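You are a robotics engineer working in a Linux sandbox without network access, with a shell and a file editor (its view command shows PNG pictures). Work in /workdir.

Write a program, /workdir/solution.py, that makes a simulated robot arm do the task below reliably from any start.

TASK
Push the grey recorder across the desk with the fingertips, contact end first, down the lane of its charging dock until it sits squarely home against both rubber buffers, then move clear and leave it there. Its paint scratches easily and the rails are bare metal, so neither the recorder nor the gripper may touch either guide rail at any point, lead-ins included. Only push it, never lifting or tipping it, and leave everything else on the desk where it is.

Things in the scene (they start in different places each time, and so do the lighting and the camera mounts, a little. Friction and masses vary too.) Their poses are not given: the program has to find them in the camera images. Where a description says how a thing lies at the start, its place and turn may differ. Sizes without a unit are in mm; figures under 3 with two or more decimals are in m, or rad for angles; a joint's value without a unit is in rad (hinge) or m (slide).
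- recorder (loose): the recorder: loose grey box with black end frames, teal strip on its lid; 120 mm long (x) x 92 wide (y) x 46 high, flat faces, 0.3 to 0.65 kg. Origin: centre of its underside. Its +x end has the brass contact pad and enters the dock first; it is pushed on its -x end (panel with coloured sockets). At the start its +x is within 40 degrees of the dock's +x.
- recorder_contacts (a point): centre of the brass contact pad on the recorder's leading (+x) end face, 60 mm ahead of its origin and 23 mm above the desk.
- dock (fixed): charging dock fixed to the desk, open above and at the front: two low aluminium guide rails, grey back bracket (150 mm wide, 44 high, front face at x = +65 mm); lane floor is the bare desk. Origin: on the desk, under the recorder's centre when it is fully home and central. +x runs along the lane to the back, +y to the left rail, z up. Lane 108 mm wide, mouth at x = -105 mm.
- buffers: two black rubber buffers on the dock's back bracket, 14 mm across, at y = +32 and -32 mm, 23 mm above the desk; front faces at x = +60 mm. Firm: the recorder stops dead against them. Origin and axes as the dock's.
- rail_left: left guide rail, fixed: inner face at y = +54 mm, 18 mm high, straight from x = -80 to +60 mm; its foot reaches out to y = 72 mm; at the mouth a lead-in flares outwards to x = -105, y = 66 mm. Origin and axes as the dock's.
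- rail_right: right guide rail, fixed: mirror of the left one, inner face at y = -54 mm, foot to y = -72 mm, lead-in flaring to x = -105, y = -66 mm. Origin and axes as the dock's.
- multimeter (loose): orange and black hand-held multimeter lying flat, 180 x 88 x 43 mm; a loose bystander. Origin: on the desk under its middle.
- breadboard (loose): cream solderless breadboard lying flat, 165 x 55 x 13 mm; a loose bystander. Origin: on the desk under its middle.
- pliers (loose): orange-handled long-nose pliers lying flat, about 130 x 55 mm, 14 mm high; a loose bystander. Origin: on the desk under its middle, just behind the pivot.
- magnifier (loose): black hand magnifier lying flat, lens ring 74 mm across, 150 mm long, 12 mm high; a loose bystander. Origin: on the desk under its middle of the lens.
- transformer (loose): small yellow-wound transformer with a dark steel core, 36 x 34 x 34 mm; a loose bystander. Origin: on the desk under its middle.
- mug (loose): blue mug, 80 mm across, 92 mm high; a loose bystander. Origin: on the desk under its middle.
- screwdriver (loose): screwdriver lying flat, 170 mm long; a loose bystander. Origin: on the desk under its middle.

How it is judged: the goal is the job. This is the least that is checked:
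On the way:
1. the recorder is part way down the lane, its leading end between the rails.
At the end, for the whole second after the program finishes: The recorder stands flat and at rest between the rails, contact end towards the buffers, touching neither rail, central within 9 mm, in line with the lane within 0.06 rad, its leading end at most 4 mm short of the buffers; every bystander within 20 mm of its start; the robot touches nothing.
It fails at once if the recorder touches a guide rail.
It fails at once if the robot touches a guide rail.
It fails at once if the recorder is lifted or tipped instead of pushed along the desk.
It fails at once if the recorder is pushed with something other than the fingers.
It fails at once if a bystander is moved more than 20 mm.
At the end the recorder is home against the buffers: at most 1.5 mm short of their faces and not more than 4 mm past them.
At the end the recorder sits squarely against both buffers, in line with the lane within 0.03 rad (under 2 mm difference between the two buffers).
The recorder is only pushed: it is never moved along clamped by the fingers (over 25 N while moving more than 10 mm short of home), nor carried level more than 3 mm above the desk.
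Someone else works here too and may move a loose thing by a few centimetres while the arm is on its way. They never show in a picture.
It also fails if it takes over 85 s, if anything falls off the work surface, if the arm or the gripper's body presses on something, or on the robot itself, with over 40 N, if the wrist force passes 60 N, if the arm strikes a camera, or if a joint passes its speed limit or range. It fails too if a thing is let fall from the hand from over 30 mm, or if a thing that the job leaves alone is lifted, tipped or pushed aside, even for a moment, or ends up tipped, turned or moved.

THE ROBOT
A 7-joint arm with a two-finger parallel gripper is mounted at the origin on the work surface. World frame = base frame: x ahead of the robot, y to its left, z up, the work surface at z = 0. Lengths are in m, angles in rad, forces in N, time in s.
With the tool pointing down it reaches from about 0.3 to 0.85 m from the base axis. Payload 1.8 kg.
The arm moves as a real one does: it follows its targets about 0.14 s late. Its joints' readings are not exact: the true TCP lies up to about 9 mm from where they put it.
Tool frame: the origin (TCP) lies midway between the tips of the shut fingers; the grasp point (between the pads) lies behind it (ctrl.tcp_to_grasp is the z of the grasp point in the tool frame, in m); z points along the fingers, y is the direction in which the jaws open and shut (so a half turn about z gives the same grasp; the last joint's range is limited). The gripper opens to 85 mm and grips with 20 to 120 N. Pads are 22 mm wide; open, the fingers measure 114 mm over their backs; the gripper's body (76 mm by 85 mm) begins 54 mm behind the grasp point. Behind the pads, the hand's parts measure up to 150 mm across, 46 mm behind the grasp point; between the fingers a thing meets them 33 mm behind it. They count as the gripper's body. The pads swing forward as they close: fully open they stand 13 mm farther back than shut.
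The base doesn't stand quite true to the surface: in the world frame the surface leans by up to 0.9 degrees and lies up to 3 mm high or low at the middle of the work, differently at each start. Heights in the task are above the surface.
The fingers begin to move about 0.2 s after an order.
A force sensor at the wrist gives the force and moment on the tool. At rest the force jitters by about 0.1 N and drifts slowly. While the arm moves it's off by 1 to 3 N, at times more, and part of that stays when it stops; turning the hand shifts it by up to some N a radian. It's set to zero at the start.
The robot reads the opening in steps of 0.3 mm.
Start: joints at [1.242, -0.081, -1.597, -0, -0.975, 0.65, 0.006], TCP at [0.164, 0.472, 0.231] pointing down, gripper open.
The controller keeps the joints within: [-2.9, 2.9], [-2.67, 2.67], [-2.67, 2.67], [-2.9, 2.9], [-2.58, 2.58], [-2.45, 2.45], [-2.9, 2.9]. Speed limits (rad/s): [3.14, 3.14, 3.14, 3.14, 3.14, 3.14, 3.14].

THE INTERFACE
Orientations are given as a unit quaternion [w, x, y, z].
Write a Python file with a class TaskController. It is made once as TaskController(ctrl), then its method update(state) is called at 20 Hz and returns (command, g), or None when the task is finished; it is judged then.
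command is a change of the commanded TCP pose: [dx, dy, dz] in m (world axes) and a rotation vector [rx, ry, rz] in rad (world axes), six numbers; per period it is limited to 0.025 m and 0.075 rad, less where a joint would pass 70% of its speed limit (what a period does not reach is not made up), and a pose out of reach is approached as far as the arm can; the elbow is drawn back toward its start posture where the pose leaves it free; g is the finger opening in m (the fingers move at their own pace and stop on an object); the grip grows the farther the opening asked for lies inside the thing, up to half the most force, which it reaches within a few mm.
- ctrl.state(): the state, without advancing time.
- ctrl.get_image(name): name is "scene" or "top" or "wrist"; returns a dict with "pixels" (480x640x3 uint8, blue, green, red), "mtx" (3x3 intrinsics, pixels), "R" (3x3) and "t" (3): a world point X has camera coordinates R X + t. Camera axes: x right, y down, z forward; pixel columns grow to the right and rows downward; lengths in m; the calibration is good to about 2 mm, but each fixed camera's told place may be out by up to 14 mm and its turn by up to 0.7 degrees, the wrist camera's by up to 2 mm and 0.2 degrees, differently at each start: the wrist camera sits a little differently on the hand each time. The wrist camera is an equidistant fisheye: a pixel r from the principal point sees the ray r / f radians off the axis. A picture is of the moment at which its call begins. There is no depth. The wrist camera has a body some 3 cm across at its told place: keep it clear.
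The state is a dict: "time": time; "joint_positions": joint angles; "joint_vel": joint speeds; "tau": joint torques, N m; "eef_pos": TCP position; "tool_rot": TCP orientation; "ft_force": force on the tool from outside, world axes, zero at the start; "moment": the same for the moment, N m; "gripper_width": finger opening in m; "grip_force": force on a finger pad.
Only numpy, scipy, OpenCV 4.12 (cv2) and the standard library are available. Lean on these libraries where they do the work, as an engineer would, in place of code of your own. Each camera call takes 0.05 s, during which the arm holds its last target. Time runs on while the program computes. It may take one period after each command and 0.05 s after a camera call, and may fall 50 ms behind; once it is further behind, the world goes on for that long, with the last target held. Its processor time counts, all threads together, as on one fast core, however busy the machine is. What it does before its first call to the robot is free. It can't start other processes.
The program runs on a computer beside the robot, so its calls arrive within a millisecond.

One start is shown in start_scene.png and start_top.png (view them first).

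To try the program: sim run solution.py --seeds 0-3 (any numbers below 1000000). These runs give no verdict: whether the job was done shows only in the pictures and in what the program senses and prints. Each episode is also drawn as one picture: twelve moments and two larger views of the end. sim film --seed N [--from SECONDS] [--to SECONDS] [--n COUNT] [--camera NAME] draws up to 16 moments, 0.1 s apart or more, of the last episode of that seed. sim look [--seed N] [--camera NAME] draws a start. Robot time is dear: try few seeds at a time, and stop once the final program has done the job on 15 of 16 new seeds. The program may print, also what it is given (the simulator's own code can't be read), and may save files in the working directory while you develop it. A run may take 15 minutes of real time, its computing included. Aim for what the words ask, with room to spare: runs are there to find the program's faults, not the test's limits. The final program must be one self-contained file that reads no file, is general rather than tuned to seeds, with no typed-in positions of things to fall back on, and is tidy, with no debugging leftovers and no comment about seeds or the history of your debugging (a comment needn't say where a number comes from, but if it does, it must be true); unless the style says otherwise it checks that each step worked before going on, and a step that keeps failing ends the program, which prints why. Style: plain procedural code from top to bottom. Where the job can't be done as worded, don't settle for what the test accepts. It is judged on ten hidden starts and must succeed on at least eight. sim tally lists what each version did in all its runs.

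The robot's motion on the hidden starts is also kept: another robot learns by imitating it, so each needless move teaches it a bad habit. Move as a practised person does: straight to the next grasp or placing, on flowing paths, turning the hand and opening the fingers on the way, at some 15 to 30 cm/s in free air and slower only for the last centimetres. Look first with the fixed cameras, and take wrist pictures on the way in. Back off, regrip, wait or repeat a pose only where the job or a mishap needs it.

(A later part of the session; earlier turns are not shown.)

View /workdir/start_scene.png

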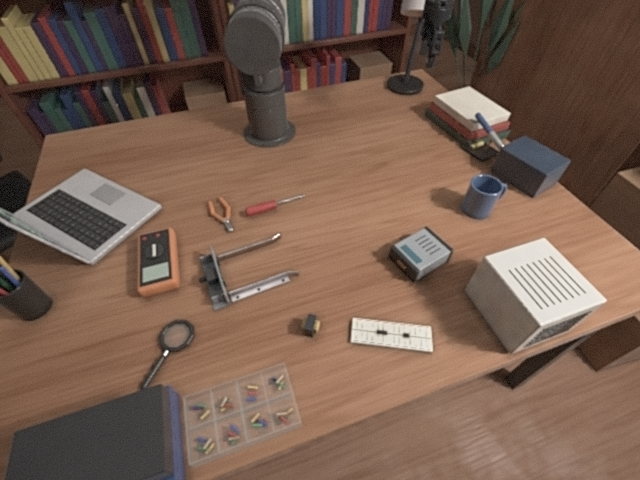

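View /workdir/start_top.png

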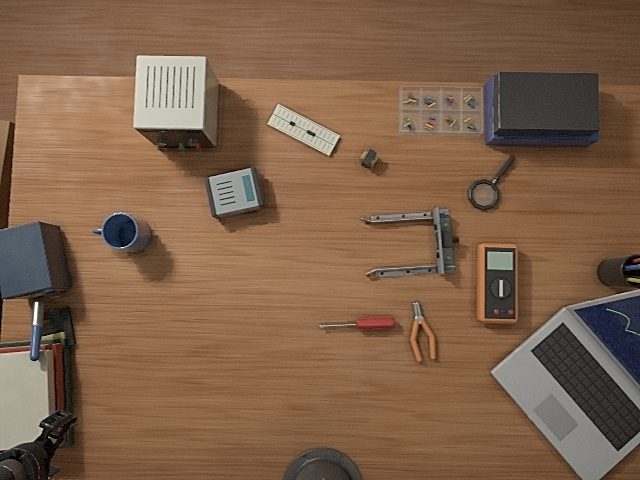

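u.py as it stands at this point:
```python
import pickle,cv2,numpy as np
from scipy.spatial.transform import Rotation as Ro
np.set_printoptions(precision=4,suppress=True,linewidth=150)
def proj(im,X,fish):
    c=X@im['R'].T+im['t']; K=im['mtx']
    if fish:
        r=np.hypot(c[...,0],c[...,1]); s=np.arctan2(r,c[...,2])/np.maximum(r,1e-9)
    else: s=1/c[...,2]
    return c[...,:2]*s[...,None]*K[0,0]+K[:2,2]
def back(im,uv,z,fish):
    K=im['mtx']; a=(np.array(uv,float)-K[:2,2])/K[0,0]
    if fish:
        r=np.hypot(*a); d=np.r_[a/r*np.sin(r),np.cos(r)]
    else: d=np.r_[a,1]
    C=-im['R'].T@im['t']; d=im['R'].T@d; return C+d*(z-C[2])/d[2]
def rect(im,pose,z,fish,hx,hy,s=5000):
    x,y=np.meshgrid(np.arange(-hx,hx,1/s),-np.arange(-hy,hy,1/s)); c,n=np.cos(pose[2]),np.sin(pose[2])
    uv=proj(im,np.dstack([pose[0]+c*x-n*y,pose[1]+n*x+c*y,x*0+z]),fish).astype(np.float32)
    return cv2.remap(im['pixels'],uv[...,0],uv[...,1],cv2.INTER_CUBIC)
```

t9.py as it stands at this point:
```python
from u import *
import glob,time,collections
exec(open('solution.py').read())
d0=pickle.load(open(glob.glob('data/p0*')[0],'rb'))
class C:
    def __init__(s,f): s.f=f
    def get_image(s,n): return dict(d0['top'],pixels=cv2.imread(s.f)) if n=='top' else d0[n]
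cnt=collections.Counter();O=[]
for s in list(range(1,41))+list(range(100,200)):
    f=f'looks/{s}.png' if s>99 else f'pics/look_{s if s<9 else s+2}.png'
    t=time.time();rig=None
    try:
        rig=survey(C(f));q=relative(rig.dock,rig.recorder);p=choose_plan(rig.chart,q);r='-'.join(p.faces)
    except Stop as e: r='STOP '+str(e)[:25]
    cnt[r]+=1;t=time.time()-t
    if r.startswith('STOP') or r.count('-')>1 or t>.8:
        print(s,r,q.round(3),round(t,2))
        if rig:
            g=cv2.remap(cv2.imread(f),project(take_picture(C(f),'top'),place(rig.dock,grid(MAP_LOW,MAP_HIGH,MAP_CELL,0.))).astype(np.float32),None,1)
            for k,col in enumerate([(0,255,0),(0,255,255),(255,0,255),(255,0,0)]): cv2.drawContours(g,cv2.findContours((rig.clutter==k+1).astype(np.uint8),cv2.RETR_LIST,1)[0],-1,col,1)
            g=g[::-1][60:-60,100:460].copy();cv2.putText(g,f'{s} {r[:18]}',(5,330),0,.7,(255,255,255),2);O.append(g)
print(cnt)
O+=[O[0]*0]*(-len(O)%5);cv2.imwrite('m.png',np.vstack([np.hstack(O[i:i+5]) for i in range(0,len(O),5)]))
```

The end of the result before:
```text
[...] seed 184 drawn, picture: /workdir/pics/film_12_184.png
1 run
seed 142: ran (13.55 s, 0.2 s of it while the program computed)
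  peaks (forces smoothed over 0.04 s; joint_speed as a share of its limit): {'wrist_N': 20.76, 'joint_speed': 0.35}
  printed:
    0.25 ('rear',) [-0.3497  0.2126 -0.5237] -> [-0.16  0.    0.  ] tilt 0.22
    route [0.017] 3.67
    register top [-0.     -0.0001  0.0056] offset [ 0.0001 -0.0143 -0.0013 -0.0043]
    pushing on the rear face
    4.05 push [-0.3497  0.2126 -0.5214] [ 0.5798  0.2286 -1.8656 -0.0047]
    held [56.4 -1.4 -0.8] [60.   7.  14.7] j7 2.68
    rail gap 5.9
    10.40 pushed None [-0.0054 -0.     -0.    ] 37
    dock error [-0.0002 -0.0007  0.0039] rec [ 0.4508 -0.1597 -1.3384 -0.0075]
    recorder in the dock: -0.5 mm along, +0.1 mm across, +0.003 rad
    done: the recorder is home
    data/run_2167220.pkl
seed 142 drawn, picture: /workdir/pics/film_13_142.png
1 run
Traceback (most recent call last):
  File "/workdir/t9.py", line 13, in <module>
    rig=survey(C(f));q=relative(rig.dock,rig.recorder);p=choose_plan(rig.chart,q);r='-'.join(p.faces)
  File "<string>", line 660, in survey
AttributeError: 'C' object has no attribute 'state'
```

```bash
cd /workdir; wc -l solution.py; sed -i "s/^    def get_image(s,n): return dict/    def state(s): return d0['st']\n&/" t9.py; python3 t9.py; python3 an.py data/run_2167220.pkl s | cut -c1-150 | sed -n 20,45p;  python3 an.py data/run_2167220.pkl l | grep -E "seat|with" | head -22| cut -c1-150
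cat > diff.py <<'E'
import sys
from u import *
O=[]
for f in sys.argv[1:]:
    LOG,FITS,S=pickle.load(open(f,'rb'));row=[]
    for n,sl in (('top',np.s_[60:400,70:550]),('scene',np.s_[120:400,100:560])):
        T=[cv2.imdecode(x[2]['pixels'],0).astype(float) for x in S if x[0]==n]
        a,b=T[0],T[-1];b=b*np.median(a)/np.median(b)
        row.append(cv2.resize(np.clip(np.dstack([a,a,b])[sl]*1.2,0,255).astype(np.uint8),(480,340)))
    o=np.hstack(row);cv2.putText(o,f[-11:-4],(5,330),0,.7,(255,255,255),2);O.append(o)
O+=[O[0]*0]*(len(O)%2)
cv2.imwrite('m0.png',np.vstack([np.hstack(O[i:i+2]) for i in range(0,len(O),2)]))
E
python3 diff.py data/run_2166351.pkl data/run_2166754.pkl data/run_2167220.pkl
```

View /workdir/m0.png

```text
996 solution.py
4 STOP something lies in the way [-0.196 -0.155 -0.307] 0.23
15 STOP something lies in the way [-0.142 -0.242  0.11 ] 0.22
16 STOP something lies in the way [-0.305 -0.082  0.107] 0.23
26 right-rear [-0.223  0.006 -0.597] 0.81
103 STOP something lies in the way [-0.292  0.091  0.102] 0.22
115 STOP something lies in the way [-0.277  0.091 -0.254] 0.22
139 front-right-rear [-0.139 -0.145 -0.013] 1.6
165 STOP something lies in the way [-0.279  0.13   0.14 ] 0.21
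166 STOP something lies in the way [-0.478 -0.11  -0.084] 0.22
182 STOP something lies in the way [-0.445  0.04  -0.054] 0.21
183 STOP something lies in the way [-0.329 -0.126 -0.127] 0.22
190 STOP something lies in the way [-0.375  0.112  0.063] 0.22
194 STOP something lies in the way [-0.305 -0.209 -0.244] 0.22
198 front-right-rear [-0.16  -0.137 -0.172] 1.65
Counter({'rear': 68, 'left-rear': 32, 'right-rear': 27, 'STOP something lies in the way': 11, 'front-right-rear': 2})
5.90 held [56.4 -0.6  6.5] err [ 0.  -0.1 -0.1] real [-270.8  111.3 -781.7] v 100 s -0.29 k 0.9 z 15.0 F [0.1 1.8 1.2] j7 2.68 w 64.2
6.00 held [56.4 -0.3  7.5] err [ 0.  -0.3 -1. ] real [-266.   102.6 -779.4] v 100 s -0.28 k 1.5 z 15.6 F [-0.4  2.1  2.3] j7 2.68 w 64.2
6.10 held [56.4  0.   8.1] err [ 0.  -0.3 -1.3] real [-261.    93.5 -775.8] v 100 s -0.27 k 2.1 z 16.0 F [-0.5  2.3  2.5] j7 2.68 w 64.2
6.20 held [56.4  0.2  8.1] err [ 0.  -0.2 -1.1] real [-255.4   84.7 -766.1] v 100 s -0.26 k 2.8 z 16.3 F [-1.   1.3  2.6] j7 2.68 w 64.2
6.30 held [56.4  0.4  8.1] err [ 0.  -0.1 -0.8] real [-248.5   75.9 -752.4] v 100 s -0.25 k 3.5 z 16.6 F [-0.8  1.3  2.8] j7 2.67 w 64.2
6.40 held [56.5  0.7  9.3] err [ 0.  -0.1 -1.7] real [-242.2   67.4 -727.7] v 100 s -0.24 k 4.2 z 16.8 F [-0.6  1.6  2.4] j7 2.66 w 64.2
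6.50 held [56.5  1.   9.3] err [ 0.  -0.  -1.5] real [-236.5   59.3 -698.3] v 100 s -0.22 k 5.0 z 16.9 F [-0.9  1.5  1.8] j7 2.65 w 64.2
6.60 held [56.5  1.3 10.3] err [ 0.  -0.   2.3] real [-229.6   50.7 -658.9] v 100 s -0.21 k 6.1 z 17.1 F [-0.7  1.3  2.8] j7 2.63 w 64.2
6.70 held [56.5  1.7 10.2] err [0.  0.1 1.8] real [-223.    43.1 -614.4] v 91 s -0.20 k 6.9 z 17.2 F [-1.2  1.4  1.5] j7 2.61 w 64.2
6.80 held [56.5  2.2 10.3] err [0.  0.  0.3] real [-215.9   36.  -559.8] v 80 s -0.21 k 7.5 z 17.3 F [-0.9  2.1  1.4] j7 2.58 w 64.2
6.90 held [56.5  2.7  9.9] err [ 0.  -0.1 -1.3] real [-209.1   29.7 -500.9] v 73 s -0.21 k 8.1 z 17.6 F [-1.5  2.4  1.6] j7 2.55 w 64.2
7.00 held [56.5  3.3  9.9] err [ 0.  -0.3 -3.8] real [-202.5   24.5 -440.1] v 68 s -0.23 k 8.5 z 17.9 F [-0.9  2.3  1.4] j7 2.52 w 64.2
7.10 held [56.5  3.8 10.4] err [ 0.  -0.8 -0.2] real [-195.7   20.4 -379.8] v 65 s -0.26 k 9.1 z 18.2 F [-0.5  2.   1.9] j7 2.49 w 64.2
7.20 held [56.5  4.3 10.6] err [ 0.  -1.  -1.6] real [-189.6   17.  -321.7] v 60 s -0.28 k 9.4 z 18.4 F [-0.5  1.5  1.3] j7 2.46 w 64.2
7.30 held [56.6  4.9 11.9] err [-0.  -1.1 -5.1] real [-183.9   14.1 -261.5] v 58 s -0.30 k 9.7 z 18.5 F [-1.1  1.7  1.5] j7 2.43 w 64.2
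7.40 held [56.6  5.3 12.5] err [-0.  -1.1 -5.4] real [-178.3   11.3 -204.4] v 57 s -0.32 k 10.0 z 18.6 F [-0.7  1.7  1.4] j7 2.40 w 64.2
7.50 held [56.6  5.8 13.4] err [ -0.   -1.1 -10.5] real [-173.3    9.2 -147.7] v 55 s -0.18 k 5.0 z 18.7 F [-0.5  1.1  1.9] j7 2.37 w 64.2
7.60 held [56.6  6.3 14.7] err [ 0.  -2.1 15.2] real [-168.3    7.4  -91.4] v 60 s -0.09 k 0.5 z 18.7 F [-0.5  1.5  1.6] j7 2.34 w 64.2
7.70 held [56.6  6.5 13.9] err [ 0.  -1.9 14.5] real [-163.5    5.5  -54. ] v 60 s -0.07 k 0.5 z 18.8 F [0.  1.  2.5] j7 2.32 w 64.2
7.80 held [56.6  6.5 11.7] err [ 0.  -1.4 14.5] real [-158.7    4.2  -34. ] v 60 s -0.06 k 0.5 z 18.6 F [ 0.2 -0.1  2.2] j7 2.30 w 64.2
7.90 held [56.5  6.6 10.4] err [ 0.  -1.1 13.5] real [-154.4    3.9  -18.4] v 60 s -0.04 k 0.4 z 17.2 F [-0.6 -0.4  2.6] j7 2.28 w 64.2
8.00 held [56.5  6.7  9. ] err [ 0.  -0.9 12.6] real [-147.9    2.6  -11.7] v 60 s -0.04 k 0.4 z 15.3 F [0.3 0.  2.6] j7 2.27 w 64.2
8.10 held [56.5  6.8  7.6] err [ 0.  -0.8 11.8] real [-141.     1.3   -8.9] v 60 s -0.03 k 0.4 z 14.1 F [ 0.7 -0.   2.4] j7 2.26 w 64.2
8.20 held [56.6  6.9  6.6] err [ 0.  -0.6 10.8] real [-134.3    0.5   -7.2] v 60 s -0.02 k 0.4 z 13.5 F [-0.  -0.1  2.4] j7 2.25 w 64.2
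8.30 held [56.6  6.9  6.1] err [ 0.  -0.4  9.4] real [-128.     0.2   -5.5] v 60 s -0.02 k 0.3 z 13.2 F [-0.6  0.2  2.2] j7 2.24 w 64.2
8.40 held [56.6  6.9  6. ] err [ 0.  -0.3  7.4] real [-121.8   -0.1   -3.2] v 60 s -0.01 k 0.2 z 13.0 F [0.4 0.3 2.2] j7 2.23 w 64.2
10.40 seat [  428.8   -96.     11.6 -1346.9   600. ] lag [ 1.  -2.6  0.4 -4.1 -0.5] F [0.6 0.2 2.3] j7 2.05
10.45 seat [  429.    -96.6    11.6 -1346.9   600. ] lag [ 0.8 -1.8  0.4 -3.8 -0.5] F [1.1 0.4 1.3] j7 2.05
10.50 seat [  429.1   -97.2    11.6 -1346.9   600. ] lag [ 0.7 -1.4  0.4 -4.  -0.5] F [0.9 0.  2.5] j7 2.05
10.55 seat [  429.2   -97.8    11.6 -1346.9   600. ] lag [ 0.7 -1.4  0.4 -4.1 -0.4] F [ 0.8 -0.1  2.5] j7 2.05
10.60 seat [  429.4   -98.4    11.6 -1346.9   600. ] lag [ 0.7 -1.4  0.4 -4.2 -0.4] F [ 0.8 -0.   2.7] j7 2.05
10.65 seat [  429.5   -99.     11.6 -1346.9   600. ] lag [ 0.6 -1.4  0.4 -4.4 -0.3] F [0.7 0.  2.2] j7 2.04
10.70 seat [  429.7   -99.5    11.6 -1346.9   600. ] lag [ 0.6 -1.4  0.4 -4.5 -0.3] F [ 0.7 -0.1  2.5] j7 2.04
10.75 seat [  429.8  -100.1    11.6 -1346.9   600. ] lag [ 0.6 -1.5  0.5 -4.5 -0.3] F [0.6 0.  2.4] j7 2.04
10.80 seat [  429.9  -100.7    11.6 -1346.9   600. ] lag [ 0.6 -1.5  0.5 -4.6 -0.2] F [ 0.8 -0.2  2.5] j7 2.04
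10.85 seat [  430.1  -101.3    11.6 -1346.9   600. ] lag [ 0.6 -1.5  0.5 -4.6 -0.2] F [0.8 0.2 1.9] j7 2.04
10.90 seat [  430.2  -101.9    11.6 -1346.9   600. ] lag [ 0.6 -1.5  0.5 -4.5 -0.2] F [ 0.4 -0.   2.6] j7 2.04
10.95 seat [  430.3  -102.5    11.6 -1346.9   600. ] lag [ 0.5 -2.   0.5 -4.   0.6] F [-2.9 -0.8  4. ] j7 2.04
11.00 seat [  430.5  -103.1    11.6 -1346.9   600. ] lag [ 0.5 -2.5  0.6 -3.6  1.4] F [-7. -2.  7.] j7 2.04
11.05 with [  430.4  -102.7    11.6 -1346.9   600. ] lag [ 0.4 -2.   0.6 -3.3  2.2] F [-10.3  -3.2   8.8] j7 2.04
11.10 with [  430.2  -101.6    11.6 -1346.9   600. ] lag [ 0.1 -0.9  0.6 -3.   2.9] F [-13.5  -4.3  10.6] j7 2.03
11.15 with [  429.8   -99.9    11.7 -1346.9   600. ] lag [-0.4  0.8  0.8 -2.8  3.3] F [-15.2  -5.1  11.5] j7 2.03
11.20 with [  429.2   -97.6    12.  -1346.9   600. ] lag [-0.9  3.1  1.  -2.8  3.3] F [-14.7  -5.   11.5] j7 2.03
11.25 with [  428.6   -94.8    12.6 -1346.9   600. ] lag [-1.5  5.9  1.6 -2.7  3.4] F [-14.5  -4.9  11.1] j7 2.03
11.30 with [  427.9   -91.7    13.7 -1346.9   600. ] lag [-2.2  9.   2.6 -2.7  2.8] F [-9.5 -3.8  7.1] j7 2.04
11.35 with [  427.1   -88.4    15.5 -1346.9   600. ] lag [-2.9 12.   4.3 -3.2  1.1] F [ 0.2 -0.9  0.8] j7 2.04
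11.40 with [  426.4   -85.     18.3 -1346.9   600. ] lag [-3.3 14.5  6.5 -3.6 -0.9] F [ 3.2 -0.6  0.4] j7 2.04
11.45 with [  425.7   -81.9    22.1 -1346.9   600. ] lag [-4.2 14.9  9.4 -4.6 -2. ] F [ 3.  -0.   0.7] j7 2.04
```

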